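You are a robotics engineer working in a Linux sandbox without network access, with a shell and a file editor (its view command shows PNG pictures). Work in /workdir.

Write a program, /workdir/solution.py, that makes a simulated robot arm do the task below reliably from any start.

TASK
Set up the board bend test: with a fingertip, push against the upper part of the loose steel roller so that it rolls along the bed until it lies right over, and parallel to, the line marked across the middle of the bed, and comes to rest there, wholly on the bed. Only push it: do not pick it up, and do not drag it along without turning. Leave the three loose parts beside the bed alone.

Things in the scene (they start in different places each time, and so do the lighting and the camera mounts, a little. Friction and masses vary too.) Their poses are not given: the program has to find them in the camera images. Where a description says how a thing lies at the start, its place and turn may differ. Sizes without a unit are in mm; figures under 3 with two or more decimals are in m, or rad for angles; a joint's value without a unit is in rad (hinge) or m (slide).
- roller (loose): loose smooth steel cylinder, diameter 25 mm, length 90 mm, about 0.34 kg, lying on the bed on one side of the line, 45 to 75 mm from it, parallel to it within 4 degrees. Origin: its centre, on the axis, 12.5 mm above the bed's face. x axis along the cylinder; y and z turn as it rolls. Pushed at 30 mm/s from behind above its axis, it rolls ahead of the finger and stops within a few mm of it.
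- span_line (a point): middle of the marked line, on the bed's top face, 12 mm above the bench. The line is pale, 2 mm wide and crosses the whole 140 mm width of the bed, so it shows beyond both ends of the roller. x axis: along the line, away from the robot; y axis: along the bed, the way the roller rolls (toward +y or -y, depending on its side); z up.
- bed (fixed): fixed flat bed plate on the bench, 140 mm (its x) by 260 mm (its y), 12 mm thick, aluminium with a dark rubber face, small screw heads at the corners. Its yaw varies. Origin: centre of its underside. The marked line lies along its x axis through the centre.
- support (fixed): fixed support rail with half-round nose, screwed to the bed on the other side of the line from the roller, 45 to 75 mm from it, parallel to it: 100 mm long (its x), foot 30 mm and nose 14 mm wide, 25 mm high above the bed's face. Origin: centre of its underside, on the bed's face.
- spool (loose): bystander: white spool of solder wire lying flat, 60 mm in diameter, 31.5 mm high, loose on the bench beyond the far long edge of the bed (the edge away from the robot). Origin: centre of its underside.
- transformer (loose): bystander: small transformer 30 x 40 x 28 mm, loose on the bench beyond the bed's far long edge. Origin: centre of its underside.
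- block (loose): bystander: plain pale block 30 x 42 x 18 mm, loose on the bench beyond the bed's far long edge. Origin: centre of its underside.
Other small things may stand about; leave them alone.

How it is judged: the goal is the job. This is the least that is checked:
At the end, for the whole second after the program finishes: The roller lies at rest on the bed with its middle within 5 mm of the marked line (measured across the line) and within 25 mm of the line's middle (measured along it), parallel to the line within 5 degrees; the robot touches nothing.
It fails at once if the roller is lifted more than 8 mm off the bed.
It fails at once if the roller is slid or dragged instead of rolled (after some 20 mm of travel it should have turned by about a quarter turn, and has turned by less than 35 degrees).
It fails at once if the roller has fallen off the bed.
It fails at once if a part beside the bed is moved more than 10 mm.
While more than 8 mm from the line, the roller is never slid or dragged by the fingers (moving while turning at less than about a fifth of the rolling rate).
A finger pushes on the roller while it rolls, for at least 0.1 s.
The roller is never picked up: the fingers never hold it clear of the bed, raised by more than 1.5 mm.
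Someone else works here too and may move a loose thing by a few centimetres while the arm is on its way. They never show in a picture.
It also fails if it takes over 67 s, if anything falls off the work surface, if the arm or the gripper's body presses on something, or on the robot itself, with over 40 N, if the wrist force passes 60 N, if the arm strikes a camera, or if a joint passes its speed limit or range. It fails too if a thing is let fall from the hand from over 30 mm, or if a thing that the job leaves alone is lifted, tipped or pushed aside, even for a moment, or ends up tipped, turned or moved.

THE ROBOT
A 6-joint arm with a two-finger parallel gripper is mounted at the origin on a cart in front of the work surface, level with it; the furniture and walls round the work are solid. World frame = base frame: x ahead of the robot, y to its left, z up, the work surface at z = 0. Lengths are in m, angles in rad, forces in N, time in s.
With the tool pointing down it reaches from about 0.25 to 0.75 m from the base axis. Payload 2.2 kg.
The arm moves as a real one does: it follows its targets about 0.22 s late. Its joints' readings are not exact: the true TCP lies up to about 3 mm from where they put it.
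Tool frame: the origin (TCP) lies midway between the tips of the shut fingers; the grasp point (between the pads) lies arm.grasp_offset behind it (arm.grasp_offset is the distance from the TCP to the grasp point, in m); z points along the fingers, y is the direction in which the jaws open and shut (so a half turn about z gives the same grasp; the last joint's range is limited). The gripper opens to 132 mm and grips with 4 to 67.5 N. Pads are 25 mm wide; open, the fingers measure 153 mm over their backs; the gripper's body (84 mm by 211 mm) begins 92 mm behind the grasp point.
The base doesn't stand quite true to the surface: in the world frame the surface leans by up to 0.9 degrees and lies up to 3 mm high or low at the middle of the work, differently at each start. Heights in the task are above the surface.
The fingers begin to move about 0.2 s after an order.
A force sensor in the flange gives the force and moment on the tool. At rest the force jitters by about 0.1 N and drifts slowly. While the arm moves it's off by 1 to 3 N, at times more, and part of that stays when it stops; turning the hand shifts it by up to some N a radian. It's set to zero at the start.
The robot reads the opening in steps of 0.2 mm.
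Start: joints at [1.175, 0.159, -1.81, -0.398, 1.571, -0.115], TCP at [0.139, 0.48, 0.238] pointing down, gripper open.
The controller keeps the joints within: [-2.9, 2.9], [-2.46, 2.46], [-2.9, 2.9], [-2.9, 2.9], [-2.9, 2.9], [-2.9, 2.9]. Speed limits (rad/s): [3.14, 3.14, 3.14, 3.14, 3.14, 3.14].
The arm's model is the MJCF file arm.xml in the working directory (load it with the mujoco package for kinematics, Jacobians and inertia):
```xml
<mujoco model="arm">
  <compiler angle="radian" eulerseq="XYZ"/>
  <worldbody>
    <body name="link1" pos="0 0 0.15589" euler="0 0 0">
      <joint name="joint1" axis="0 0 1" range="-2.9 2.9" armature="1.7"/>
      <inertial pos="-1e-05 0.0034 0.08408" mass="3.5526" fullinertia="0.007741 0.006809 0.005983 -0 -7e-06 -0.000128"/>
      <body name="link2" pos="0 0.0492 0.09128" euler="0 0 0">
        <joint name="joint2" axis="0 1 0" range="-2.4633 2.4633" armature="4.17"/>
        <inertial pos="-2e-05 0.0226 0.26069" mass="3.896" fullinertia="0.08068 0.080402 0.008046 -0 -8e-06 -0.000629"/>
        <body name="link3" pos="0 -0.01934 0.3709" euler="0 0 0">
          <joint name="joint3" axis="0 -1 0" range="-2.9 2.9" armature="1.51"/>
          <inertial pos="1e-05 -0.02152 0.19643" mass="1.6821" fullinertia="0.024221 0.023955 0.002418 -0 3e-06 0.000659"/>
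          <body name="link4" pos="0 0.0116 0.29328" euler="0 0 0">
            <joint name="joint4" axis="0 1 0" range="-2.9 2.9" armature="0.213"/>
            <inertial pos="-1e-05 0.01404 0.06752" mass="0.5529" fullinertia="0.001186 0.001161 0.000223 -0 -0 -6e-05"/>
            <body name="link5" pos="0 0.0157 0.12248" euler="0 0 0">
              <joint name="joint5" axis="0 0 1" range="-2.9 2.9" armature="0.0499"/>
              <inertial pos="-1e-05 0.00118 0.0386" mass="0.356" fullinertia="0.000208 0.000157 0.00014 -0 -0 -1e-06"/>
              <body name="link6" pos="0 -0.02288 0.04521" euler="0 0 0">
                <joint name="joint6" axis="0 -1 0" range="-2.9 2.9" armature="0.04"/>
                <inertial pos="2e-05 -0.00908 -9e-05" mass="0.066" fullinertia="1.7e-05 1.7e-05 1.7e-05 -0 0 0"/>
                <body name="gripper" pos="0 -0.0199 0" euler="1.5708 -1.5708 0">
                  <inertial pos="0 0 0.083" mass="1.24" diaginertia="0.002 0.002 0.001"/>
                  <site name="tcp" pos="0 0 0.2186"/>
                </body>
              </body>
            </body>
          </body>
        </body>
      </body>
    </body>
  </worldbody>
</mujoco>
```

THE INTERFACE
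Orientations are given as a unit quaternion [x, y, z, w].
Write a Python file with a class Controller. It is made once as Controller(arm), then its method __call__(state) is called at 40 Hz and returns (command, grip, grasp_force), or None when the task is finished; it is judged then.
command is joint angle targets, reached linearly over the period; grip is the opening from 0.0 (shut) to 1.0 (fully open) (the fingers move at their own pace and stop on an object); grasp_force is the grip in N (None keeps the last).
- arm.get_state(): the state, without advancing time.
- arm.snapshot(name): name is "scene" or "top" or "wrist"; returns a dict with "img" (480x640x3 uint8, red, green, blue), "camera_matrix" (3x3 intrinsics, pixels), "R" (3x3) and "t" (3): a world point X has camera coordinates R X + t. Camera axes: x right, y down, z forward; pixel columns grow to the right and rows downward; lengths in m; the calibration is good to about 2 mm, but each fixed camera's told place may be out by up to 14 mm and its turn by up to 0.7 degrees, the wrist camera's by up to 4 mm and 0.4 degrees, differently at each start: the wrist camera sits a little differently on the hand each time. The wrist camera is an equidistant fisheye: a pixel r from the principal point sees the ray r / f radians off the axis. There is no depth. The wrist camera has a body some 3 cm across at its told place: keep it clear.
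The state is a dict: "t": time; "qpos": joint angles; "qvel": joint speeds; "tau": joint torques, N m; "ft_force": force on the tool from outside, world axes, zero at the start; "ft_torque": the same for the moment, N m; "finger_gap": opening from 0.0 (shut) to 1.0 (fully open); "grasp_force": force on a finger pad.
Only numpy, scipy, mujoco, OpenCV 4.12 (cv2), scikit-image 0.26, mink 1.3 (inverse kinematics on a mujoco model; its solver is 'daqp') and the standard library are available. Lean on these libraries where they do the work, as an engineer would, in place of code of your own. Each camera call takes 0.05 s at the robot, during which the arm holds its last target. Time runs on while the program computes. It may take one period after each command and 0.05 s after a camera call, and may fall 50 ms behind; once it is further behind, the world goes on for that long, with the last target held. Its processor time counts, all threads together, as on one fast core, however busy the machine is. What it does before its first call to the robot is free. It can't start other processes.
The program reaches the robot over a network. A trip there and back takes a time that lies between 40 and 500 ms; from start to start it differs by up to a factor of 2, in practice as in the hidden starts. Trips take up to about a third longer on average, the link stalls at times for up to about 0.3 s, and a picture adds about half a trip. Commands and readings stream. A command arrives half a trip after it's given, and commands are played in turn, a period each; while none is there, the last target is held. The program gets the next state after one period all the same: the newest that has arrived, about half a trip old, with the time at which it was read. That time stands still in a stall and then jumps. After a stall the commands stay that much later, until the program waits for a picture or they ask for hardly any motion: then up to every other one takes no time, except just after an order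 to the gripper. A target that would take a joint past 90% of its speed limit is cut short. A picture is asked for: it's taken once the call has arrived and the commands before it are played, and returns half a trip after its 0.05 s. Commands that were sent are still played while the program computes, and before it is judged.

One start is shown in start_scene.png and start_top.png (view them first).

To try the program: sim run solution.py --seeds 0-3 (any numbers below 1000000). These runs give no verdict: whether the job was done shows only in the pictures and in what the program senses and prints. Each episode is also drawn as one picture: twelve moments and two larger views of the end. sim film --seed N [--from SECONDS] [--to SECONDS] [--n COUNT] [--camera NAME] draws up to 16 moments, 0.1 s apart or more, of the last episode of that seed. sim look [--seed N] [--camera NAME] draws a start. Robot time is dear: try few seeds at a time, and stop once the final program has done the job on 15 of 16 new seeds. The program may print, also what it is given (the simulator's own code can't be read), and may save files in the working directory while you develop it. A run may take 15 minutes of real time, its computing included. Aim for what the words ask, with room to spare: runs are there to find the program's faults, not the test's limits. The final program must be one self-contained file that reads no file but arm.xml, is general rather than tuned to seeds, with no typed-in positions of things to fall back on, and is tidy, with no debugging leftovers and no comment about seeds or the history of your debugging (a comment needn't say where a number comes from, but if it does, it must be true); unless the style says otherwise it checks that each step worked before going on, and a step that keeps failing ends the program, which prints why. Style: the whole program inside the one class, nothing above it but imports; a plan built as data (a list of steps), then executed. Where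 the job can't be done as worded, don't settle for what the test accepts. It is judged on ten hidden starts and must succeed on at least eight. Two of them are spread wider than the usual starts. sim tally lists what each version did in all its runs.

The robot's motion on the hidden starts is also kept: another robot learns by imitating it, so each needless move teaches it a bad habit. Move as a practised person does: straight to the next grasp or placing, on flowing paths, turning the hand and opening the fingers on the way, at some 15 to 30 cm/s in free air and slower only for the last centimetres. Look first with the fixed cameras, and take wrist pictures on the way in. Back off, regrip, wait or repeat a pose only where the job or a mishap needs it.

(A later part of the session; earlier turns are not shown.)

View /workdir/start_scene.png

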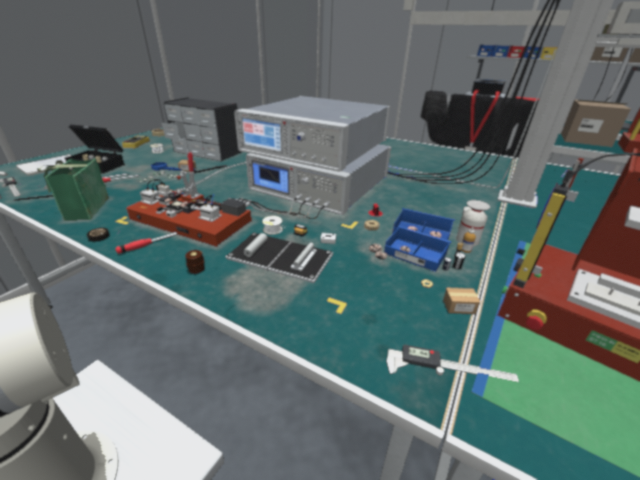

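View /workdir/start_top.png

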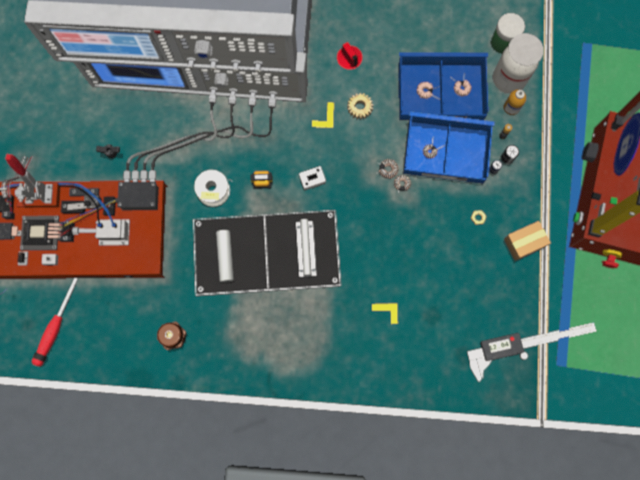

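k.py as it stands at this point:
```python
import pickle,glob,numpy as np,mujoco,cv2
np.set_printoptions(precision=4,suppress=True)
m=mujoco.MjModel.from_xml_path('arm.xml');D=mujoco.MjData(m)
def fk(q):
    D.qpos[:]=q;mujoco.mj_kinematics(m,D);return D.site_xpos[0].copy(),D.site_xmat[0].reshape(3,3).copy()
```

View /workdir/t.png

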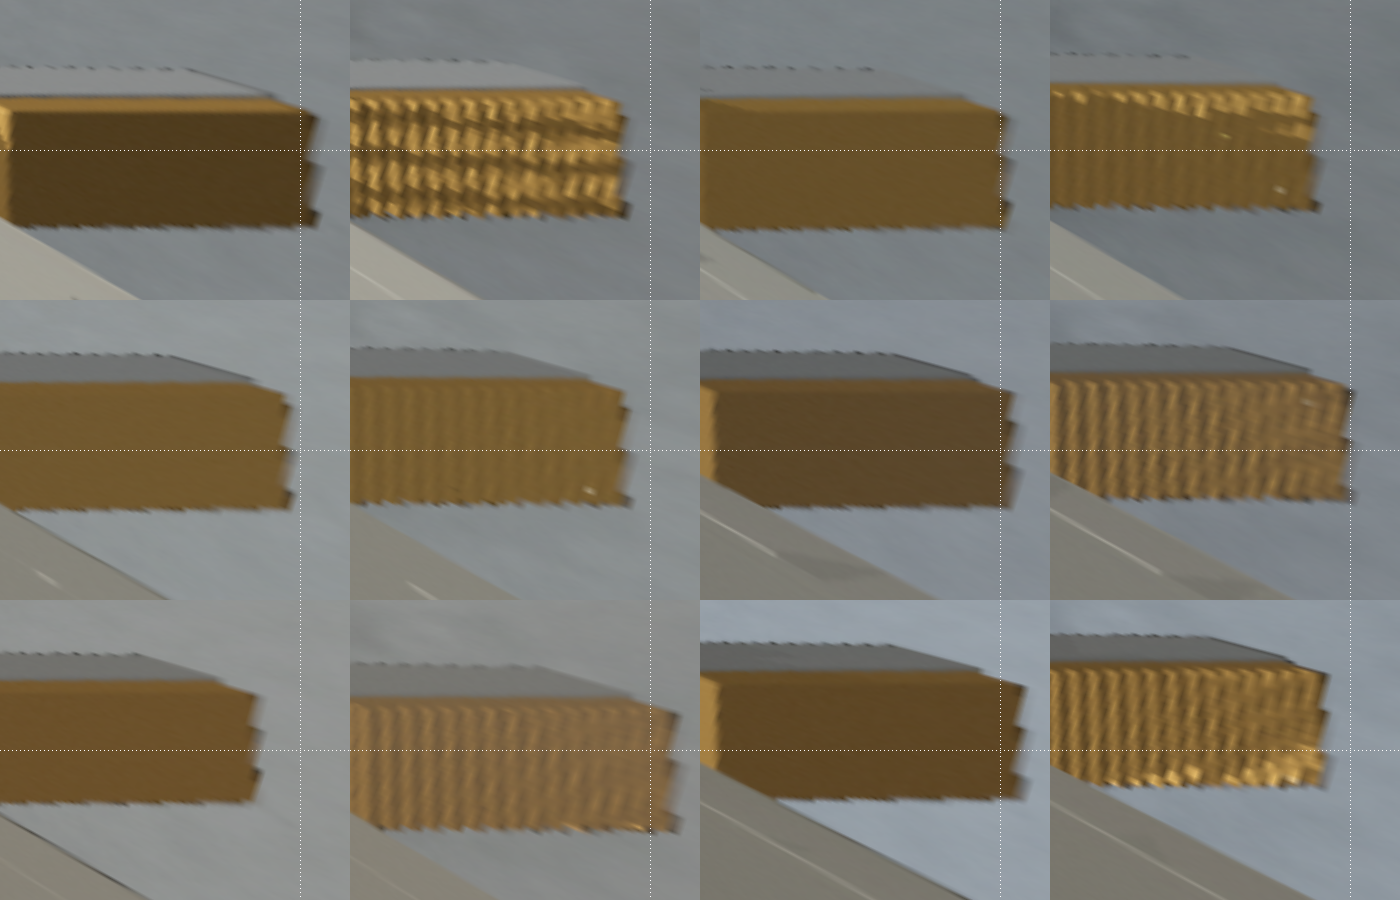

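```bash
cd /workdir; cat > solution.py <<'E'
import cv2
import mink
import mujoco
import numpy as np
from scipy.interpolate import BPoly
from scipy.optimize import least_squares
from scipy.spatial.transform import Rotation


class Controller:
    """Rolls the steel roller onto the bed's marked line with the back of a fingertip.

    Bed frame: origin in the middle of the line, x along it, y along the bed, z up.
    The bed's pose is [x, y, z, yaw, pitch, roll] in the world, the roller's is
    [x, y, yaw] in the bed frame, and the hand's is [x, y, z, yaw] in the world.
    """

    PERIOD = 0.025

    BED_HEIGHT = 0.012
    FACE_HALF = np.array([0.0688, 0.1288])    # rubber face, inside the bright rim
    LINE_HALF = 0.001
    RADIUS = 0.0125
    ROLLER_HALF = 0.045

    TIP_HALF = 0.0105                         # TCP to the back of a shut finger
    PAD_HALF = 0.0115                         # visible pad: half width, thickness, tip
    PAD_THICKNESS = 0.003
    PAD_TIP = -0.001
    OPENING = 0.132

    class Failure(Exception):
        """A step did not work; the message says why."""

    def __init__(self, arm):
        cv2.setNumThreads(1)
        self.arm = arm
        self.configuration = mink.Configuration(mujoco.MjModel.from_xml_path("arm.xml"))
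        self.tcp_task = mink.FrameTask("tcp", "site", position_cost=1.0, orientation_cost=0.3)
        self.mount_error = np.zeros(3)
        self.bed = self.roller = self.support_y = None

    # ------------------------------------------------------------------ geometry

    @staticmethod
    def bed_rotation(bed):
        return Rotation.from_euler("ZYX", bed[3:]).as_matrix()

    def to_world(self, points, bed=None):
        bed = self.bed if bed is None else bed
        return np.asarray(points) @ self.bed_rotation(bed).T + bed[:3]

    def to_bed(self, points):
        return (np.asarray(points) - self.bed[:3]) @ self.bed_rotation(self.bed)

    def tool_frame(self, joints):
        """Position and rotation matrix of the TCP at the given joint angles."""
        frame = mink.Configuration(self.configuration.model, joints).get_transform_frame_to_world("tcp", "site")
        return frame.translation(), frame.rotation().as_matrix()

    # -------------------------------------------------------------------- vision

    def picture(self, name):
        view = dict(self.arm.snapshot(name), wrist=name == "wrist")
        view["value"] = cv2.extractChannel(view["img"], 1).astype(np.float32)
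        if view["wrist"]:
            view["t"] = view["t"] + self.mount_error
        return view

    @staticmethod
    def project(view, points):
        """Pixels of world points."""
        local = points @ view["R"].T + view["t"]
        if view["wrist"]:
            off_axis = np.hypot(local[..., :1], local[..., 1:2]) + 1e-12
            scale = np.arctan2(off_axis, local[..., 2:]) / off_axis
        else:
            scale = 1.0 / local[..., 2:]
        matrix = view["camera_matrix"]
        return local[..., :2] * scale * np.diag(matrix)[:2] + matrix[:2, 2]

    def visible(self, view, pixels):
        """Which pixels are in the picture and show neither the hand nor the shut fingers."""
        inside = np.all((pixels > 2) & (pixels < np.array(view["img"].shape[1::-1]) - 3), axis=-1)
        if not view["wrist"] or view.get("whole"):
            return inside
        matrix = view["camera_matrix"]
        across, down = np.moveaxis((pixels - matrix[:2, 2]) / matrix[0, 0], -1, 0)
        across = across - self.mount_error[0] / 0.2
        down = down - self.mount_error[1] / 0.2
        body = down > 0.265 - 0.09 * across ** 2
        fingers = (down > 0.045) & (np.abs(across) < 0.045 + 0.25 * down)
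        return inside & ~body & ~fingers

    @staticmethod
    def sample(image, pixels):
        return cv2.remap(image, pixels.astype(np.float32), None, cv2.INTER_LINEAR,
                         borderMode=cv2.BORDER_REPLICATE)

    def plan_view(self, view, bed, xs, ys, z):
        """Log brightness of a plane parallel to the bed (rows x, columns y), and what of it is seen."""
        grid = np.stack(np.broadcast_arrays(xs[:, None], ys[None, :], z), axis=-1)
        pixels = self.project(view, self.to_world(grid, bed))
        return np.log(self.sample(view["value"], pixels) + 5), self.visible(view, pixels)

    @staticmethod
    def best_match(feature, xs, ys, half_size, yaws, pattern):
        """Best place [x, y, yaw] and score of pattern(x, y) in a plan view."""
        step = xs[1] - xs[0]
        rows, columns = (int(half / step) for half in half_size)
        x, y = np.ogrid[-rows:rows + 1, -columns:columns + 1]
        best = (-np.inf, None)
        for yaw in yaws:
            cos, sin = np.cos(yaw) * step, np.sin(yaw) * step
            plus, minus = pattern(x * cos + y * sin, y * cos - x * sin)
            template = (plus / plus.sum() - minus / minus.sum()).astype(np.float32)
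            _, score, _, (j, i) = cv2.minMaxLoc(cv2.matchTemplate(feature, template, cv2.TM_CCORR))
            if score > best[0]:
                best = (score, np.array([xs[i + rows], ys[j + columns], yaw]))
        return best[1], best[0]

    def fit_outline(self, view, image, outline, guess, spread, reaches, contrast):
        """Fits a pose so that its outline lies on the image's edges.

        outline(pose) gives world points on the edges and the directions of their bright sides.
        Returns the pose and the share of the visible points that lie on an edge.
        """
        pose = np.array(guess, float)
        for reach in reaches:
            points, bright = outline(pose)
            pixels = self.project(view, points)
            normals = self.project(view, points + 1e-4 * bright) - pixels
            normals /= np.linalg.norm(normals, axis=1, keepdims=True)
            offsets = np.arange(-reach - 1, reach + 1.1, 0.5)
            probes = pixels[:, None] + offsets[:, None] * normals[:, None]
            seen = self.visible(view, probes).all(axis=1)
            profile = self.sample(image, probes)
            rise = profile[:, 2:] - profile[:, :-2]
            peak = rise[:, 1:-1].argmax(axis=1) + 1
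            around = np.take_along_axis(rise, peak[:, None] + [-1, 0, 1], axis=1).clip(1e-6)
            found = seen & (around[:, 1] > contrast)
            if found.sum() < 4 * len(pose):
                return pose, 0.0
            shift = offsets[peak + 1] + 0.5 * (around[:, 2] - around[:, 0]) / around.sum(axis=1)
            edges = pixels + shift[:, None] * normals

            def residuals(change):
                miss = self.project(view, outline(guess + change * spread)[0]) - edges
                return np.r_[(miss * normals).sum(axis=1)[found], change]

            fit = least_squares(residuals, (pose - guess) / spread, loss="soft_l1", f_scale=0.5, max_nfev=6)
            pose = guess + fit.x * spread
        return pose, np.sum(np.abs(fit.fun[:-len(pose)]) < 1.0) / seen.sum()

    @staticmethod
    def segments(edges):
        """Points and bright-side directions along (start, end, direction, count) edges."""
        points = [np.linspace(start, end, count) for start, end, _, count in edges]
        bright = [np.tile(direction, (count, 1)) for _, _, direction, count in edges]
        return np.vstack(points), np.vstack(bright).astype(float)

    def measure_mount(self, view, joints):
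        """Error of the wrist camera's told place, from where it sees the open fingers' pads."""
        position, rotation = self.tool_frame(joints)
        half, tip = self.PAD_HALF, self.PAD_TIP
        edges = []
        for side in (-1, 1):
            face = side * self.OPENING / 2
            back = face + side * self.PAD_THICKNESS
            edges += [((0.002 - half, face, tip), (half - 0.002, face, tip), (0, side, 0), 30),
                      ((-half, face, tip - 0.005), (-half, face, -0.035), (1, 0, 0), 15),
                      ((half, back, tip - 0.008), (half, back, -0.035), (-1, 0, 0), 15)]
        points, bright = (part @ rotation.T for part in self.segments(edges))
        red, _, blue = cv2.split(view["img"].astype(np.float32))
        return self.fit_outline(dict(view, whole=True), red - blue,
                                lambda error: (points + position + error @ view["R"], bright),
                                np.zeros(3), np.full(3, 0.004), (12, 4, 2), 8)

    def find_bed(self, view, near, half_range, step, yaws):
        """Rough pose of the bed: a thin bright outline and cross line round an even, dark face."""
        half_size = [np.max(np.abs([np.cos(yaws), np.sin(yaws)]).T @ size) + 2 * step
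                     for size in (self.FACE_HALF, self.FACE_HALF[::-1])]
        xs, ys = (np.arange(-r - h, r + h, step) for r, h in zip(half_range, half_size))
        plan, seen = self.plan_view(view, near, xs, ys, 0.0)
        feature = np.clip(plan - cv2.erode(plan, np.ones((5, 5))), 0, 0.7) * seen

        def pattern(x, y):
            inset = np.minimum(self.FACE_HALF[0] - np.abs(x), self.FACE_HALF[1] - np.abs(y))
            line = (np.abs(y) < step) & (inset > 0)
            return (np.abs(inset + step / 2) < step) | line, (inset > 0.005) & (inset < 0.016) & ~line

        (x, y, yaw), score = self.best_match(feature.astype(np.float32), xs, ys, half_size, yaws, pattern)
        if score < 0.15:
            raise self.Failure("the bed is not in the picture")
        return np.r_[self.to_world([x, y, 0], near), near[3] + yaw, near[4:]]

    def fit_bed(self, view, guess, spread):
        """Exact pose of the bed, from the edges of its face and of the line."""
        (x, y), line = self.FACE_HALF, self.LINE_HALF
        edges = []
        for side in (-1, 1):
            edges += [((side * x, 0.02 - y, 0), (side * x, y - 0.02, 0), (side, 0, 0), 50),
                      ((0.02 - x, side * y, 0), (x - 0.02, side * y, 0), (0, side, 0), 40),
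                      ((0.003 - x, side * line, 0), (x - 0.003, side * line, 0), (0, -side, 0), 30)]
        points, bright = self.segments(edges)
        if self.roller is not None:
            clear = (np.abs(points[:, 1] - self.roller[1]) > 2 * self.RADIUS) | \
                    (np.abs(points[:, 0] - self.roller[0]) > self.ROLLER_HALF + 0.008)
            points, bright = points[clear], bright[clear]
        bright = bright @ self.bed_rotation(guess).T
        bed, share = self.fit_outline(view, view["value"], lambda pose: (self.to_world(points, pose), bright),
                                      guess, spread, (8, 3, 2), 10)
        self.shares = [share]
        if share < 0.5:
            raise self.Failure("the bed's outline does not fit the picture")
        return bed

    def find_support(self, view):
        """Where the support crosses the bed: of the two bars on it, it is the larger."""
        xs, ys = np.arange(-0.06, 0.06, 0.001), np.arange(-0.11, 0.11, 0.001)
        plan, _ = self.plan_view(view, self.bed, xs, ys, self.RADIUS / 2)
        bars = (plan > np.median(plan) + 0.6).astype(np.uint8)
        bars = cv2.morphologyEx(bars, cv2.MORPH_OPEN, np.ones((9, 9)))
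        count, _, stats, centres = cv2.connectedComponentsWithStats(bars)
        if count < 3:
            raise self.Failure("the roller and the support are not both in the picture")
        return ys[int(centres[1 + stats[1:, cv2.CC_STAT_AREA].argmax(), 0])]

    def find_roller(self, view):
        """Rough pose of the roller: a bright bar of its size anywhere short of the support."""
        xs = np.arange(-0.1, 0.1, 0.002)
        ys = np.arange(-0.15, 0.15, 0.002)
        plan, seen = self.plan_view(view, self.bed, xs, ys, self.RADIUS)
        plan = cv2.morphologyEx(plan, cv2.MORPH_OPEN, np.ones((5, 5)))
        face = seen & (np.abs(xs[:, None]) < self.FACE_HALF[0]) & (np.abs(ys) < self.FACE_HALF[1])
        face &= np.sign(self.support_y) * (self.support_y - ys) > 0.022
        feature = np.where(face, np.clip(plan - np.median(plan[face]), -0.5, 0.7), 0.0)

        def pattern(x, y):
            inset = np.minimum(self.ROLLER_HALF - np.abs(x), self.RADIUS - np.abs(y))
            return inset > 0.001, (inset < -0.001) & (inset > -0.007)

        roller, score = self.best_match(feature.astype(np.float32), xs, ys, (0.056, 0.04),
                                        np.radians(np.arange(-24, 25, 2)), pattern)
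        self.rs = score
        if score < 0.2:
            raise self.Failure("the roller is not on the bed")
        return roller

    def fit_roller(self, view, guess):
        """Exact pose of the roller, from its silhouette against the bed."""
        camera = self.to_bed(-view["R"].T @ view["t"]) - [guess[0], guess[1], self.RADIUS]
        camera = Rotation.from_euler("z", -guess[2]).apply(camera)
        towards = np.arctan2(camera[1], camera[2])
        tangent = np.arccos(self.RADIUS / np.hypot(camera[1], camera[2]))
        points, bright = [], []
        for side in (-1, 1):
            radial = np.array([0, np.sin(towards + side * tangent), np.cos(towards + side * tangent)])
            for x in np.linspace(0.005 - self.ROLLER_HALF, self.ROLLER_HALF - 0.005, 40):
                points.append([x, 0, 0] + self.RADIUS * radial)
                bright.append(-radial)
            end_face_shows = side * camera[0] > self.ROLLER_HALF
            for angle in towards + np.linspace(-0.7, 0.7, 10) + np.pi * end_face_shows:
                points.append([side * self.ROLLER_HALF, self.RADIUS * np.sin(angle), self.RADIUS * np.cos(angle)])
                bright.append([-side, 0, 0])
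        rotation = self.bed_rotation(self.bed)

        def outline(pose):
            turn = rotation @ Rotation.from_euler("z", pose[2]).as_matrix()
            centre = self.bed[:3] + rotation @ [pose[0], pose[1], self.RADIUS]
            return points @ turn.T + centre, bright @ turn.T

        points, bright = np.array(points), np.array(bright)
        roller, share = self.fit_outline(view, view["value"], outline, guess,
                                         np.array([0.01, 0.01, 0.1]), (7, 3, 2), 8)
        self.shares.append(share)
        if share < 0.5:
            raise self.Failure("the roller's outline does not fit the picture")
        return roller
E
cat > off.py <<'E'
from k import *
import time,solution
from solution import *
class A:
    def snapshot(s,n): return s.c
a=A();C=Controller(a)
def pic(c,n): a.c=c;return C.picture(n)
def top(c):
    v=pic(c,'top');t=time.process_time();C.roller=None
    C.bed=C.find_bed(v,np.array([.55,0,.012,0,0,0]),(.25,.3),.003,np.radians(np.arange(-60,61,3)))
    t1=time.process_time()
    C.support_y=C.find_support(v);r=C.find_roller(v)
    print('top',C.bed,C.support_y,r,C.rs,t1-t,time.process_time()-t1)
def mount(c,q):
    C.mount_error=np.zeros(3);t=time.process_time();e,s=C.measure_mount(pic(c,'wrist'),q);C.mount_error=e;print('mount',e*1000,s,time.process_time()-t)
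if __name__=='__main__':
  for f in sorted(glob.glob('data/g_*')):
    d=pickle.load(open(f,'rb'));top(d['top']);mount(d['wrist'],d['st']['qpos'])
  p,l,b=pickle.load(open(sorted(glob.glob('data/e_*'))[-1],'rb'))
  top(p[0]);mount(p[1],p[1]['st']['qpos']);b0=C.bed
  for c in p[2:]:
    if c['n']!='wrist':continue
    v=pic(c,'wrist');t=time.process_time()
    g=C.find_bed(v,b0,(.04,.04),.002,np.radians(np.arange(-4,5,1.)));t1=time.process_time()
    C.bed=C.fit_bed(v,g,np.array([.01,.01,.005,.05,.015,.015]));t2=time.process_time()
    r=C.find_roller(v);C.roller=C.fit_roller(v,r)
    print(g[:4],C.bed*1000,r,C.roller*1000,C.rs,C.shares,t1-t,t2-t1,time.process_time()-t2)
E
OMP_NUM_THREADS=1 python off.py
```

```text
top [ 0.5621 -0.077   0.012  -0.3142  0.      0.    ] 0.06700000000000016 [ 0.002  -0.052  -0.0349] 0.7291967868804932 0.10784596899999999 0.014794191000000012
mount [ 1.3947  2.5784 -0.7426] 0.8583333333333333 0.019617656999999955
top [ 0.4361 -0.047   0.012   0.0524  0.      0.    ] 0.04800000000000014 [ 0.     -0.062   0.0349] 0.6470524072647095 0.09457259100000004 0.014540078000000012
mount [ 0.5135  0.3624 -3.4427] 0.9666666666666667 0.017158392000000022
top [0.5291 0.067  0.012  0.3142 0.     0.    ] 0.04600000000000014 [ 0.     -0.062   0.0349] 0.6651071906089783 0.10127997700000002 0.015333553000000055
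mount [-2.1786  1.8202 -1.7353] 0.975 0.018957906000000024
top [ 0.5921 -0.026   0.012  -0.3665  0.      0.    ] 0.07300000000000016 [ 0.     -0.048  -0.0349] 0.6455868482589722 0.10015935600000003 0.015435574999999924
mount [ 1.4478  2.7295 -1.772 ] 0.9333333333333333 0.019660301000000047
top [ 0.5081 -0.08    0.012  -0.3142  0.      0.    ] 0.06100000000000015 [ 0.004  -0.062   0.0349] 0.6521914005279541 0.10266765999999983 0.015362968000000032
mount [ 0.5994 -1.7139  0.6866] 0.9666666666666667 0.01785701499999992
top [ 0.4751 -0.008   0.012  -0.1571  0.      0.    ] -0.06299999999999996 [-0.006   0.076  -0.0349] 0.6595445871353149 0.10206114599999982 0.015165308000000044
mount [ 1.5195 -3.0927 -0.5902] 0.9166666666666666 0.017215366000000065
top [ 0.5921 -0.026   0.012  -0.3665  0.      0.    ] 0.07300000000000016 [ 0.     -0.048  -0.0349] 0.6455868482589722 0.10407037899999994 0.014736272000000161
mount [ 1.4562  2.7307 -1.7868] 0.9333333333333333 0.01586045199999986
[ 0.5819 -0.0256  0.012  -0.3491] [ 581.5754  -26.0209   10.992  -352.2967  -13.8066    9.9423] [ 0.     -0.048  -0.0698] [  0.2445 -48.1023 -59.531 ] 0.8542038202285767 [np.float64(0.9955555555555555), np.float64(0.9880952380952381)] 0.016130245000000043 0.023567874000000044 0.027314446000000103
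[ 0.5819 -0.0256  0.012  -0.3491] [ 581.7618  -25.9261   11.0975 -350.6457   -9.2148   10.0893] [ 0.002  -0.048  -0.0698] [  0.0993 -48.2468 -59.1935] 0.8670731782913208 [np.float64(0.995575221238938), np.float64(0.9761904761904762)] 0.01649272699999993 0.023158294999999995 0.02816389900000016
[ 0.5819 -0.0256  0.012  -0.3491] [ 581.7774  -26.2508   12.631  -348.7525    7.0656   10.0037] [ 0.002  -0.048  -0.0698] [  0.6223 -48.2289 -61.5393] 0.8966449499130249 [np.float64(1.0), np.float64(1.0)] 0.01665943999999997 0.02242992900000007 0.027873277000000085
[ 0.5819 -0.0256  0.012  -0.3491] [ 581.2636  -26.6705   12.0442 -349.4141    3.1435    9.6516] [ 0.004 -0.05   0.   ] [  0.701  -48.1711 -55.7876] 0.5700165629386902 [np.float64(1.0), np.float64(1.0)] 0.016612316000000016 0.021582108000000044 0.02944528600000007
[ 0.5812 -0.0275  0.012  -0.3491] [ 581.5157  -27.9016   10.804  -349.5045    9.9934   14.2419] [ 0.     -0.048  -0.0349] [ -0.0304 -48.7649 -58.8415] 0.5534266233444214 [np.float64(1.0), np.float64(0.7321428571428571)] 0.017366245000000058 0.02645809099999985 0.026768309000000157
```

```bash
cd /workdir; cp solution.py vis.py; cat > motion_dev.py <<'E'

    def joints_for(self, hand):
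        rotation = mink.SO3.from_rpy_radians(np.pi, 0.0, hand[3])
        self.tcp_task.set_target(mink.SE3.from_rotation_and_translation(rotation, hand[:3]))
        for _ in range(2):
            velocity = mink.solve_ik(self.configuration, [self.tcp_task], 1.0, "daqp", 1e-8)
            self.configuration.integrate_inplace(velocity, 1.0)
        return self.configuration.q.copy()
    def go(s,P,T):
        P0=s.hand;n=int(T*40)
        for i in range(1,n+1):
            u=i/n;u=u**3*(10-15*u+6*u*u);s.hand=P0+(np.array(P)-P0)*u
            yield s.joints_for(s.hand),0,20
    def H(s,x,y,z,yaw=0): return np.r_[s.to_world([x,y,z]),s.bed[3]+yaw]
    def look(s,tag):
        v=s.picture('wrist');s.pics.append((tag,v,s.arm.get_state()))
        if tag=='hover': s.bed=s.find_bed(v,s.bed,(.04,.04),.002,np.radians(np.arange(-4,5,1.)))
        old=s.bed
        s.bed=s.fit_bed(v,s.bed,np.array([.01,.01,.005,.05,.015,.015]) if tag=='hover' else np.array([.002,.002,.001,.005,.002,.002]))
        s.roller=s.fit_roller(v,s.find_roller(v))
        tip=s.to_bed(s.tool_frame(s.arm.get_state()['qpos'])[0])
        print(tag,'bed',s.bed*1000,'roller',s.roller[:2]*1000,'%.2f'%np.degrees(s.roller[2]),'tip',tip*1000,'gap %.2f'%(abs(tip[1]-s.roller[1])*1000),np.round(s.shares,2))
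    def run(s):
        import pickle,time
        np.set_printoptions(precision=2,suppress=True,linewidth=200);s.pics=[]
        v=s.picture('top')
        s.bed=s.find_bed(v,np.array([.55,0,.012,0,0,0]),(.25,.3),.003,np.radians(np.arange(-60,61,3)))
        s.support_y=s.find_support(v);s.roller=s.find_roller(v);print('top',s.roller*1000)
        s.mount_error,_=s.measure_mount(s.picture('wrist'),s.arm.get_state()['qpos']);print(s.mount_error*1000)
        s.configuration.update(s.st['qpos']);p,R=s.tool_frame(s.st['qpos']);s.hand=np.r_[p,np.arctan2(R[1,0],R[0,0])]
        sg=np.sign(s.roller[1])
        yield from s.go(s.H(-.02,s.roller[1]+sg*.035,.09),2.8); yield from s.go(s.hand,.4);s.look('hover')
        h=HEIGHT;x=s.roller[0]+OFF;y=s.roller[1]+sg*.031
        yield from s.go(s.H(x,y,h),1.2); yield from s.go(s.hand,.4);s.look('low')
        y=s.roller[1]+sg*.022
        for k in range(4):
            yield from s.go(s.H(x,y+(sg*.022-y)*(k+1)/4,h),1.2); yield from s.go(s.hand,.5);s.look('push')
        yield from s.go(s.H(x,sg*.05,.007),1);yield from s.go(s.hand,.6);s.look('pre')
        f0=s.st['ft_force'][2]
        for i in range(200):
            s.hand=s.hand-[0,0,.00008,0];yield s.joints_for(s.hand),0,20
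            if s.st['ft_force'][2]-f0>3:break
        print('touch',s.to_bed(s.tool_frame(s.st['qpos'])[0])*1000,s.st['ft_force'][2]-f0)
        yield from s.go(s.H(-.02,sg*.04,.08),1);yield from s.go(s.hand,.5);s.look('hover')
        pickle.dump(s.pics,open('data/p_%d.pkl'%int(time.time()*1000),'wb'))
    def __call__(s,st):
        s.st=st
        if not hasattr(s,'g'): s.g=s.run()
        return next(s.g,None)
E
(cat vis.py motion_dev.py; echo "HEIGHT=.016;OFF=0") > dev.py; sim run dev.py --seeds 0-2
```

```text
seed 0: ran (19.86 s)
  peaks (forces smoothed over 0.04 s; joint_speed as a share of its limit): {'wrist_N': 14.21, 'joint_speed': 0.37}
  printed:
    top [  0.   -48.   -34.91]
    [ 1.45  2.71 -1.8 ]
    hover bed [ 581.88  -26.32   11.57 -351.65  -10.01   11.15] roller [  0.04 -48.12] -3.42 tip [-11.06 -77.69  91.5 ] gap 29.57 [1.   0.99]
    low bed [ 581.9   -26.53   12.68 -351.33   -6.62   10.86] roller [ -2.27 -47.87] -3.36 tip [ -0.32 -78.95  14.91] gap 31.08 [1. 1.]
    push bed [ 581.71  -26.68   12.7  -350.41   -5.19   10.77] roller [  1.41 -38.79] -3.59 tip [  0.08 -57.73  15.96] gap 18.94 [0.99 1.  ]
    push bed [ 581.55  -26.68   12.62 -350.46   -3.36   10.66] roller [  2.1  -27.96] -3.61 tip [  0.16 -45.9   16.07] gap 17.94 [0.99 1.  ]
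    push bed [ 581.43  -26.69   12.58 -349.94   -1.86   10.18] roller [  2.83 -14.73] -5.78 tip [  0.1  -33.96  16.01] gap 19.23 [0.97 0.61]
    push bed [ 581.28  -26.82   12.34 -349.4    -1.05   10.15] roller [ 3.39 -3.71] -3.66 tip [  0.11 -21.85  16.23] gap 18.15 [1.   0.98]
    pre bed [ 581.7   -26.71   12.74 -349.9    -0.34   10.29] roller [ 6.06 -3.76] -3.40 tip [ -0.29 -50.2    6.62] gap 46.44 [0.99 0.9 ]
    touch [ -0.27 -50.28   2.69] 3.322473921549661
    hover bed [ 581.44  -26.77   11.27 -350.33  -10.41   10.53] roller [ 2.93 -3.48] -3.33 tip [-19.61 -39.92  81.  ] gap 36.44 [0.98 0.99]
seed 1: ran (19.92 s, 0.05 s of it while the program computed)
  peaks (forces smoothed over 0.04 s; joint_speed as a share of its limit): {'wrist_N': 15.48, 'joint_speed': 0.33}
  printed:
    top [  0.   -62.    34.91]
    [-2.2   1.96 -1.45]
    hover bed [536.3   50.08   9.19 300.83  -1.32   4.49] roller [  0.89 -62.85] 0.41 tip [-20.52 -78.31  93.26] gap 15.46 [1.   0.98]
    low bed [536.62  50.27  10.63 302.22   5.44   3.91] roller [  6.46 -62.72] 0.06 tip [  0.37 -93.95  14.74] gap 31.23 [1.   0.85]
    push bed [536.42  49.97  10.68 302.56   6.78   3.35] roller [  6.69 -46.6 ] 0.11 tip [  1.12 -68.9   15.92] gap 22.30 [0.99 0.82]
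    push bed [536.36  49.84  10.54 302.06   7.9    3.51] roller [  6.5  -29.88] -0.02 tip [  1.08 -53.31  16.19] gap 23.43 [0.99 0.82]
    push bed [536.24  49.95  10.67 303.     8.84  -0.06] roller [  0.06 -14.5 ] -0.51 tip [  0.93 -37.92  15.74] gap 23.42 [0.95 0.72]
    push bed [536.13  49.72  10.58 302.92   9.52   0.61] roller [6.76 1.04] 0.01 tip [  1.06 -21.84  16.12] gap 22.88 [0.98 0.82]
    pre bed [536.29  49.99  10.69 302.77  10.37   1.12] roller [0.58 1.03] 0.27 tip [  0.68 -50.17   6.92] gap 51.19 [1.   0.98]
    touch [  1.37 -50.48   2.71] 3.7330783440566484
    hover bed [536.23  49.5    9.08 301.56   2.55   3.87] roller [-0.14  1.59] 0.04 tip [-19.46 -40.43  81.69] gap 42.01 [1.   0.99]
seed 2: ran (19.98 s)
  peaks (forces smoothed over 0.04 s; joint_speed as a share of its limit): {'wrist_N': 14.49, 'joint_speed': 0.41}
  printed:
    top [  2.   -52.   -34.91]
    [ 1.34  2.89 -0.13]
    hover bed [ 549.39  -80.2     6.5  -304.22  -17.35    5.75] roller [ -0.26 -53.8 ] -2.25 tip [ -8.21 -79.2   96.21] gap 25.40 [1. 1.]
    low bed [ 549.7   -79.77    7.78 -303.23  -10.56    5.48] roller [ -2.35 -53.46] -2.61 tip [ -0.53 -85.3   14.91] gap 31.84 [1.   0.99]
    push bed [ 549.34  -79.94    7.95 -302.61   -9.26    5.44] roller [  1.36 -38.68] -2.46 tip [ -0.47 -61.86  14.95] gap 23.18 [1. 1.]
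    push bed [ 549.16  -79.95    7.88 -302.25   -7.78    5.78] roller [ -1.18 -25.77] -2.43 tip [  0.09 -48.71  16.31] gap 22.94 [1. 1.]
    push bed [ 548.98  -79.7     8.1  -302.99   -6.22    2.65] roller [ -0.45 -12.92] -2.17 tip [  0.37 -35.65  16.58] gap 22.73 [0.92 0.98]
    push bed [ 548.75  -80.      7.92 -303.16   -5.56    3.08] roller [0.26 1.1 ] -2.19 tip [ -0.21 -21.7   15.98] gap 22.79 [1. 1.]
    pre bed [ 549.22  -79.87    8.05 -301.93   -4.8     4.38] roller [0.03 1.32] -2.65 tip [ -0.73 -50.21   6.95] gap 51.52 [0.99 0.99]
    touch [ -0.74 -50.27   2.92] 3.419658651824044
    hover bed [ 548.9   -80.66    6.72 -302.46  -18.35    4.4 ] roller [2.37 1.3 ] -2.45 tip [-18.88 -39.13  81.37] gap 40.43 [1.   0.99]
seed 0 drawn, picture: /workdir/pics/film_10_0.png
seed 1 drawn, picture: /workdir/pics/film_10_1.png
seed 2 drawn, picture: /workdir/pics/film_10_2.png
3 run
```

```bash
cd /workdir; python -c "
from k import *
rows=[]
for f in sorted(glob.glob('data/p_*')):
  p=pickle.load(open(f,'rb'))
  print([ (t,np.round(s['ft_force'],1),round(s['finger_gap'],3)) for t,v,s in p])
  rows.append(np.hstack([cv2.resize(v['img'][180:370,230:380],None,fx=2.4,fy=2.4,interpolation=cv2.INTER_CUBIC) for t,v,s in p[1:6]]))
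cv2.imwrite('t.png',np.vstack(rows)[...,::-1])
"; sim film --seed 0 --from 5.5 --to 13 --n 12 --camera wrist
```

View /workdir/t.png

```text
[('hover', array([-3.1, -1.3,  0.6]), 0.003), ('low', array([-3.1, -1.1,  0.6]), 0.003), ('push', array([-3.1, -1.2, -0.1]), 0.003), ('push', array([-2.9, -1.6,  0.1]), 0.003), ('push', array([-2.9, -1.9,  0.2]), 0.003), ('push', array([-3.6, -1.8,  0.2]), 0.003), ('pre', array([-3.4, -0.7,  0.1]), 0.003), ('hover', array([-2.8, -1.2, -0. ]), 0.003)]
[('hover', array([  7.2, -11.1,  -0.1]), 0.003), ('low', array([  6.8, -11.2,   0.3]), 0.003), ('push', array([  7.3, -11.6,   0.1]), 0.003), ('push', array([  6.9, -11.8,   0.1]), 0.003), ('push', array([  6.9, -11.2,   0.2]), 0.003), ('push', array([  7.5, -11.7,   0.2]), 0.003), ('pre', array([  7.3, -10.8,  -0.2]), 0.003), ('hover', array([  7.1, -12. ,  -0.1]), 0.003)]
[('hover', array([-5.7, -0.2, -0.6]), 0.003), ('low', array([-6.1, -0.5,  0.6]), 0.003), ('push', array([-5.5, -1.4,  0.1]), 0.003), ('push', array([-5.7, -0.9, -0.2]), 0.003), ('push', array([-5.2, -1.2,  0.4]), 0.003), ('push', array([-5.7, -1.1,  0.1]), 0.003), ('pre', array([-5.6, -0.4,  0.1]), 0.003), ('hover', array([-5.9, -0.7,  0.4]), 0.003)]
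picture: /workdir/pics/part_0_0.png
```

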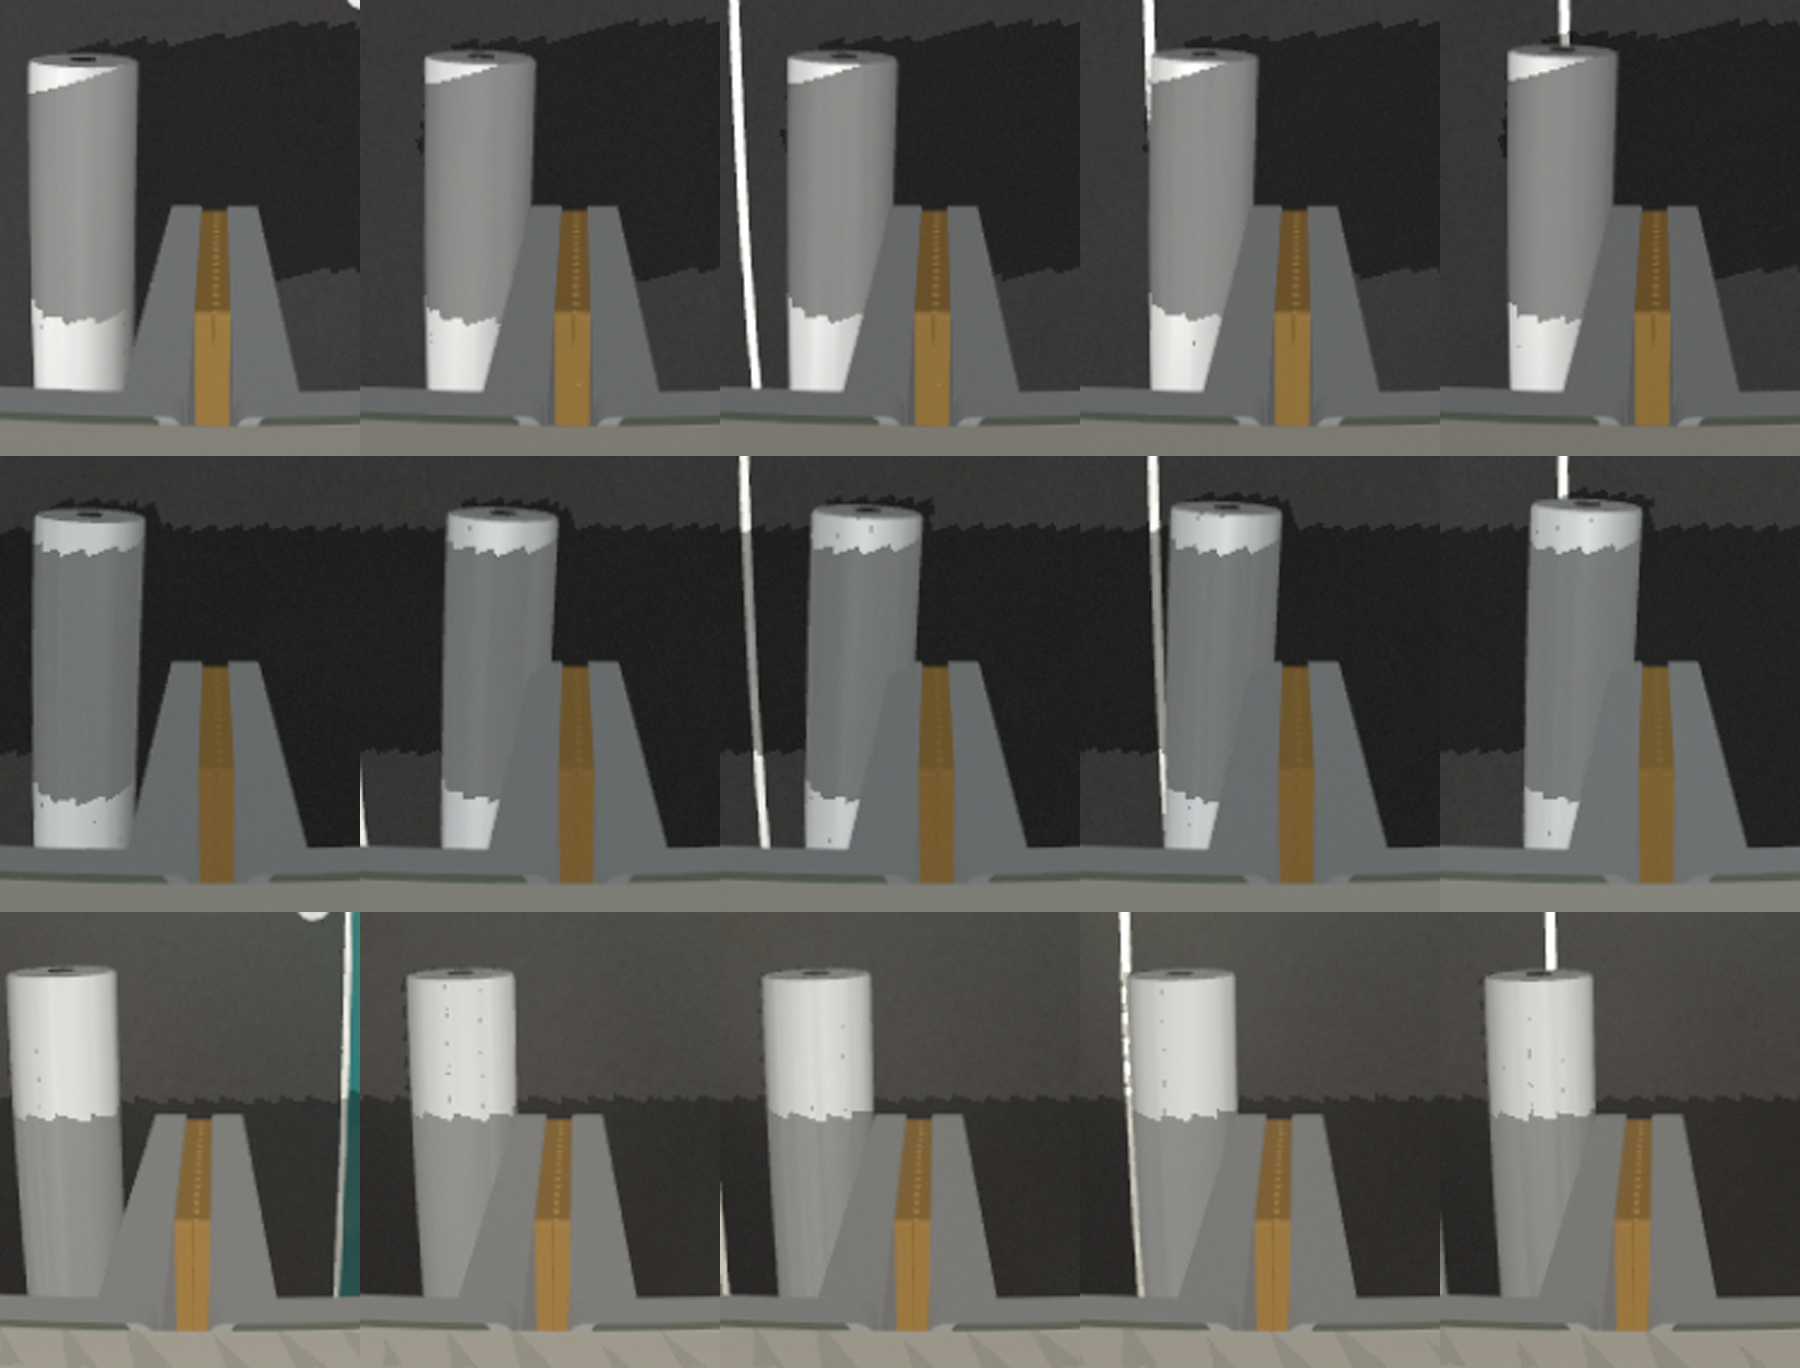

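View /workdir/pics/part_0_0.png

```bash
cd /workdir; cat > ba.py <<'E'
from off import *
np.set_printoptions(precision=2,suppress=True,linewidth=200)
P=[pickle.load(open(f,'rb')) for f in sorted(glob.glob('data/p_*'))]
for fh in [(.0688,.1288),(.069,.129),(.0685,.1285),(.0683,.1283),(.068,.128)]:
  C.FACE_HALF=np.array(fh);print(fh)
  for p in P:
    out=[]
    for t,v,s in p:
        C.roller=None
        if not out: g=C.find_bed(v,np.array([.55,0,.012,0,0,0]),(.1,.15),.002,np.radians(np.arange(-30,31,1.)))
        b=C.fit_bed(v,g,np.array([.01,.01,.005,.05,.03,.03]));b=C.fit_bed(v,b,np.array([.01,.01,.005,.05,.03,.03]));out.append(b*1000)
    out=np.array(out);print('  z',out[:,2],'pitch',out[:,4])
E
OMP_NUM_THREADS=1 python ba.py
```

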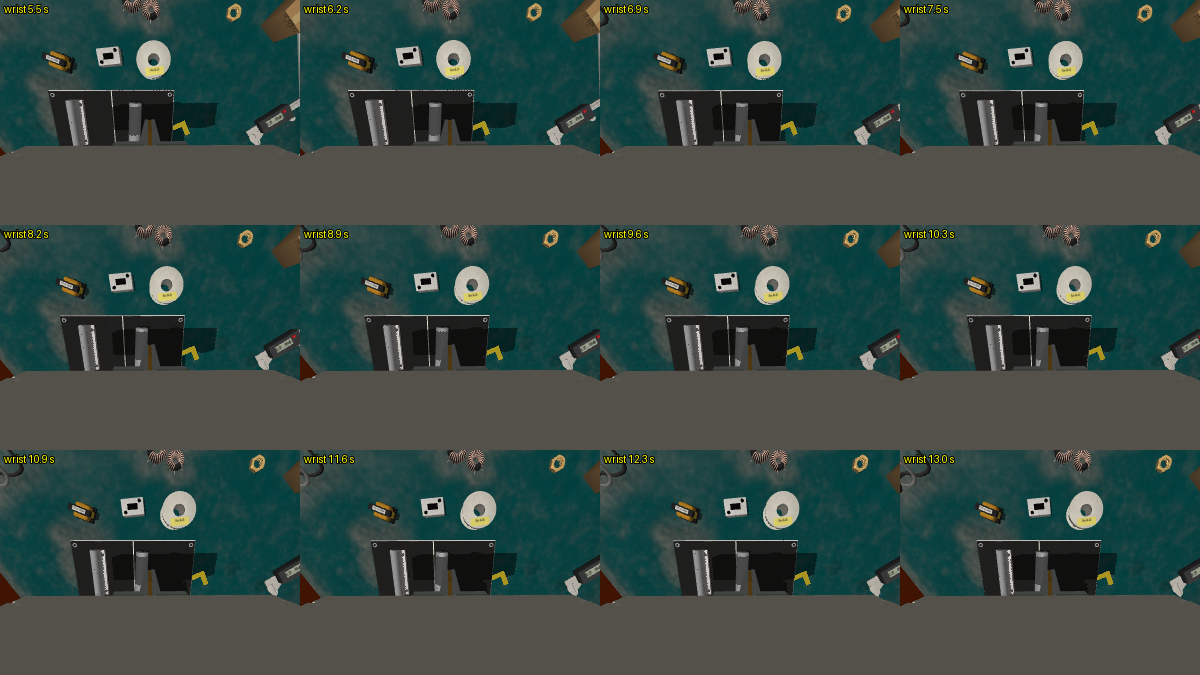

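```text
(0.0688, 0.1288)
  z [6.49 7.98 8.07 7.91 8.28 7.95 7.94 6.7 ] pitch [-17.75   2.62   0.86   1.16   4.88   2.17  -0.11 -18.78]
  z [11.55 12.82 12.78 12.67 12.65 12.38 12.87 11.22] pitch [-11.97   4.5    4.33   5.37   7.53   5.99   7.69 -11.57]
  z [ 9.23 10.84 10.79 10.59 10.77 11.1  10.72  9.18] pitch [-1.05 17.3  17.44 17.09 16.92 34.73 19.02  1.5 ]
(0.069, 0.129)
  z [5.95 7.65 7.71 7.63 7.94 7.56 7.66 6.2 ] pitch [-20.97   2.95   0.87   2.91   4.74  -0.36  -0.37 -22.79]
  z [11.02 12.48 12.44 12.37 12.36 12.03 12.57 10.72] pitch [-14.66   4.44   3.62   6.44   8.35   6.44   8.32 -15.16]
  z [ 8.72 10.52 10.51 10.24 10.45 10.86 10.35  8.66] pitch [-5.25 18.09 18.92 16.55 17.07 38.47 17.09 -2.37]
(0.0685, 0.1285)
  z [7.26 8.47 8.55 8.42 8.73 8.46 8.43 7.44] pitch [-13.12   2.64   0.38   1.43   3.66   2.22  -0.38 -13.65]
  z [12.33 13.28 13.3  13.18 13.12 12.88 13.31 12.  ] pitch [-6.89  3.99  5.56  5.58  7.8   6.96  7.39 -6.57]
  z [ 9.99 11.33 11.31 11.1  11.26 12.19 11.17  9.95] pitch [ 4.   17.08 18.59 16.79 17.28 52.21 18.09  7.04]
(0.0683, 0.1283)
  z [7.8  8.79 8.89 8.76 9.08 8.78 8.82 7.95] pitch [-10.49   2.3    0.26   1.92   3.78   1.83   1.19 -11.05]
  z [12.81 13.64 13.6  13.48 13.55 13.22 13.67 12.5 ] pitch [-3.83  3.97  4.38  4.69  9.19  5.43  8.44 -3.66]
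  z [10.51 11.64 11.63 11.43 11.62 12.45 11.48 10.41] pitch [ 6.7  16.01 18.43 18.4  17.57 50.22 17.94  9.81]
(0.068, 0.128)
  z [8.56 9.28 9.44 9.27 9.57 9.29 9.27 8.71] pitch [-5.1   2.73  2.67  2.36  4.2   2.68  0.7  -5.7 ]
  z [13.65 14.1  14.11 13.99 14.   13.67 14.06 13.24] pitch [-0.18  2.97  5.22  5.88  8.18  4.26  7.82  1.64]
  z [11.25 12.1  12.11 11.94 12.11 12.98 11.94 11.18] pitch [12.07 15.32 17.4  17.52 17.59 51.63 17.66 15.42]
```

```bash
cd /workdir; sed -i 's/\[0.0688, 0.1288\]/[0.0677, 0.1277]/; s/PAD_TIP = -0.001$/PAD_TIP = -0.0015/' vis.py solution.py
python - <<'E'
s=open('motion_dev.py').read()
a=s.index("        y=s.roller[1]+sg*.022");b=s.index("        yield from s.go(s.H(-.02,sg*.04")
s=s[:a]+'''        y=s.roller[1]+sg*.0245
        for k in range(6):
            yield from s.go(s.H(x,y-sg*k*.002,h),.6); yield from s.go(s.hand,.3);s.look('creep')
        x=s.roller[0]+.03*np.sign(s.roller[2])*-sg
        yield from s.go(s.H(x,s.roller[1]+sg*.028,h),.8)
        y=s.roller[1]+sg*.022
        for k in range(2):
            F=[]
            for c in s.go(s.H(x,y+(sg*.022-y)*(k+1)/2,h),1.6): yield c;F.append(s.st['ft_force']@s.bed_rotation(s.bed))
            yield from s.go(s.hand,.5);s.look('push');print(np.array(F)[::5,1],np.array(F)[::5,2],sep='\\n')
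'''+s[b:]
open('motion_dev2.py','w').write(s)
E
(cat vis.py motion_dev2.py; echo "HEIGHT=.016;OFF=0") > dev.py; rm data/p_*.bak 2>/dev/null; mkdir -p data/old; mv data/p_* data/old; sim run dev.py --seeds 0,2
```

```text
seed 0: stopped at 16.07 s: the force at the wrist passed 60 N (16.07 s)
  peaks (forces smoothed over 0.04 s; joint_speed as a share of its limit): {'wrist_N': 60.05, 'joint_speed': 0.37}
  printed:
    top [  2.   -48.   -34.91]
    [ 1.44  2.59 -1.36]
    hover bed [ 582.38  -27.32   14.77 -349.56    3.29   10.77] roller [ -0.28 -47.73] -3.41 tip [-15.14 -76.1   88.09] gap 28.37 [1.   0.95]
    low bed [ 582.73  -27.52   15.01 -349.6     3.84   10.47] roller [ -0.25 -47.71] -3.32 tip [ -1.88 -78.73  15.11] gap 31.01 [1. 1.]
    creep bed [ 582.69  -27.54   15.16 -350.22    3.97   10.29] roller [ -3.15 -47.55] -3.38 tip [  0.09 -72.4   16.  ] gap 24.85 [1.   0.98]
    creep bed [ 582.68  -27.55   15.11 -350.27    4.06   10.02] roller [ -0.24 -47.79] -3.28 tip [ -0.27 -70.22  16.03] gap 22.43 [1. 1.]
    creep bed [ 582.62  -27.5    15.11 -350.48    4.1    10.06] roller [ -0.08 -47.83] -3.28 tip [ -0.28 -68.26  15.72] gap 20.43 [1. 1.]
    creep bed [ 582.63  -27.5    15.13 -350.58    4.21   10.11] roller [ -0.15 -47.89] -3.25 tip [ -0.3  -66.24  15.94] gap 18.35 [1. 1.]
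    creep bed [ 582.62  -27.51   15.08 -349.57    4.35   10.09] roller [ -0.14 -47.52] -3.29 tip [ -0.23 -64.21  16.31] gap 16.69 [1. 1.]
    creep bed [ 582.57  -27.48   15.11 -350.07    4.46    9.95] roller [ -0.02 -46.59] -3.31 tip [ -0.26 -62.25  15.84] gap 15.66 [1. 1.]
    push bed [ 582.3   -27.59   14.84 -350.17    4.47   10.42] roller [  0.83 -34.11] -3.49 tip [-26.03 -48.8   21.89] gap 14.69 [1.   0.99]
    [ -8.41  -8.07  -7.82  -8.01  -8.17  -8.27  -8.81  -8.47  -8.51  -9.13 -15.36 -18.65 -20.53]
    [ 0.47  0.27  0.08 -0.13 -0.01 -0.04  0.78  0.54 -0.17  2.8  15.44 25.69 29.81]
seed 2: ran (21.19 s, 0.07 s of it while the program computed)
  peaks (forces smoothed over 0.04 s; joint_speed as a share of its limit): {'wrist_N': 1.31, 'joint_speed': 0.41}
  printed:
    top [  2.   -54.   -69.81]
    [1.33 2.76 0.35]
    hover bed [ 550.04  -81.13    9.71 -301.95    1.4     5.44] roller [ -0.89 -53.28] -2.22 tip [ -8.3  -80.55  92.81] gap 27.27 [1.   0.93]
    low bed [ 550.5   -80.84   10.23 -301.5     1.47    4.96] roller [ -0.28 -53.13] -2.37 tip [ -1.19 -84.69  15.66] gap 31.56 [1. 1.]
    creep bed [ 550.42  -80.77   10.23 -301.35    1.68    4.91] roller [ -3.31 -53.23] -2.61 tip [ -1.24 -77.84  15.44] gap 24.61 [0.99 0.97]
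    creep bed [ 550.46  -80.8    10.23 -302.15    1.57    4.89] roller [ -3.38 -53.17] -2.25 tip [ -1.13 -75.62  15.5 ] gap 22.45 [1.   0.98]
    creep bed [ 550.39  -80.79   10.29 -302.31    1.67    4.84] roller [ -0.14 -51.51] -2.21 tip [ -0.62 -73.63  15.72] gap 22.13 [1. 1.]
    creep bed [ 550.32  -80.78   10.34 -302.43    1.42    4.55] roller [ -2.9  -49.19] -2.13 tip [ -0.51 -71.67  16.2 ] gap 22.48 [1.   0.97]
    creep bed [ 550.33  -80.79   10.36 -301.97    1.41    4.5 ] roller [ -2.85 -47.3 ] -2.12 tip [ -0.61 -69.68  16.17] gap 22.38 [1.   0.95]
    creep bed [ 550.3   -80.78   10.34 -302.38    1.32    4.51] roller [  0.14 -45.14] -2.50 tip [ -1.2  -67.57  15.82] gap 22.43 [1. 1.]
    push bed [ 549.77  -80.98   10.23 -302.23    1.06    5.01] roller [  1.29 -23.41] -2.32 tip [-29.06 -44.26  16.96] gap 20.85 [1. 1.]
    [-2.44 -1.49 -1.91 -1.97 -1.59 -2.2  -1.98 -2.02 -2.34 -2.42 -2.26 -2.52 -2.12]
    [-0.52  0.28  0.16 -0.31 -0.39 -0.33  0.2   0.02 -0.57 -0.68  0.26  0.43 -0.36]
    push bed [ 549.48  -80.99   10.2  -302.33    1.19    5.29] roller [ 2.12 -1.45] -2.37 tip [-29.58 -21.93  16.04] gap 20.49 [1. 1.]
    [-2.55 -2.49 -2.5  -2.11 -2.25 -2.96 -2.96 -2.31 -2.8  -2.96 -2.65 -2.1  -2.18]
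    [ 0.58  0.59  0.26  0.63  0.31  0.78 -0.01  0.37  0.26  0.38  0.14  0.4   0.23]
    hover bed [ 549.42  -81.23    9.77 -302.61   -0.95    4.29] roller [ 2.01 -0.5 ] -2.43 tip [-19.92 -39.83  80.26] gap 39.33 [1.   0.99]
seed 0 drawn, picture: /workdir/pics/film_12_0.png
seed 2 drawn, picture: /workdir/pics/film_12_2.png
2 run
```

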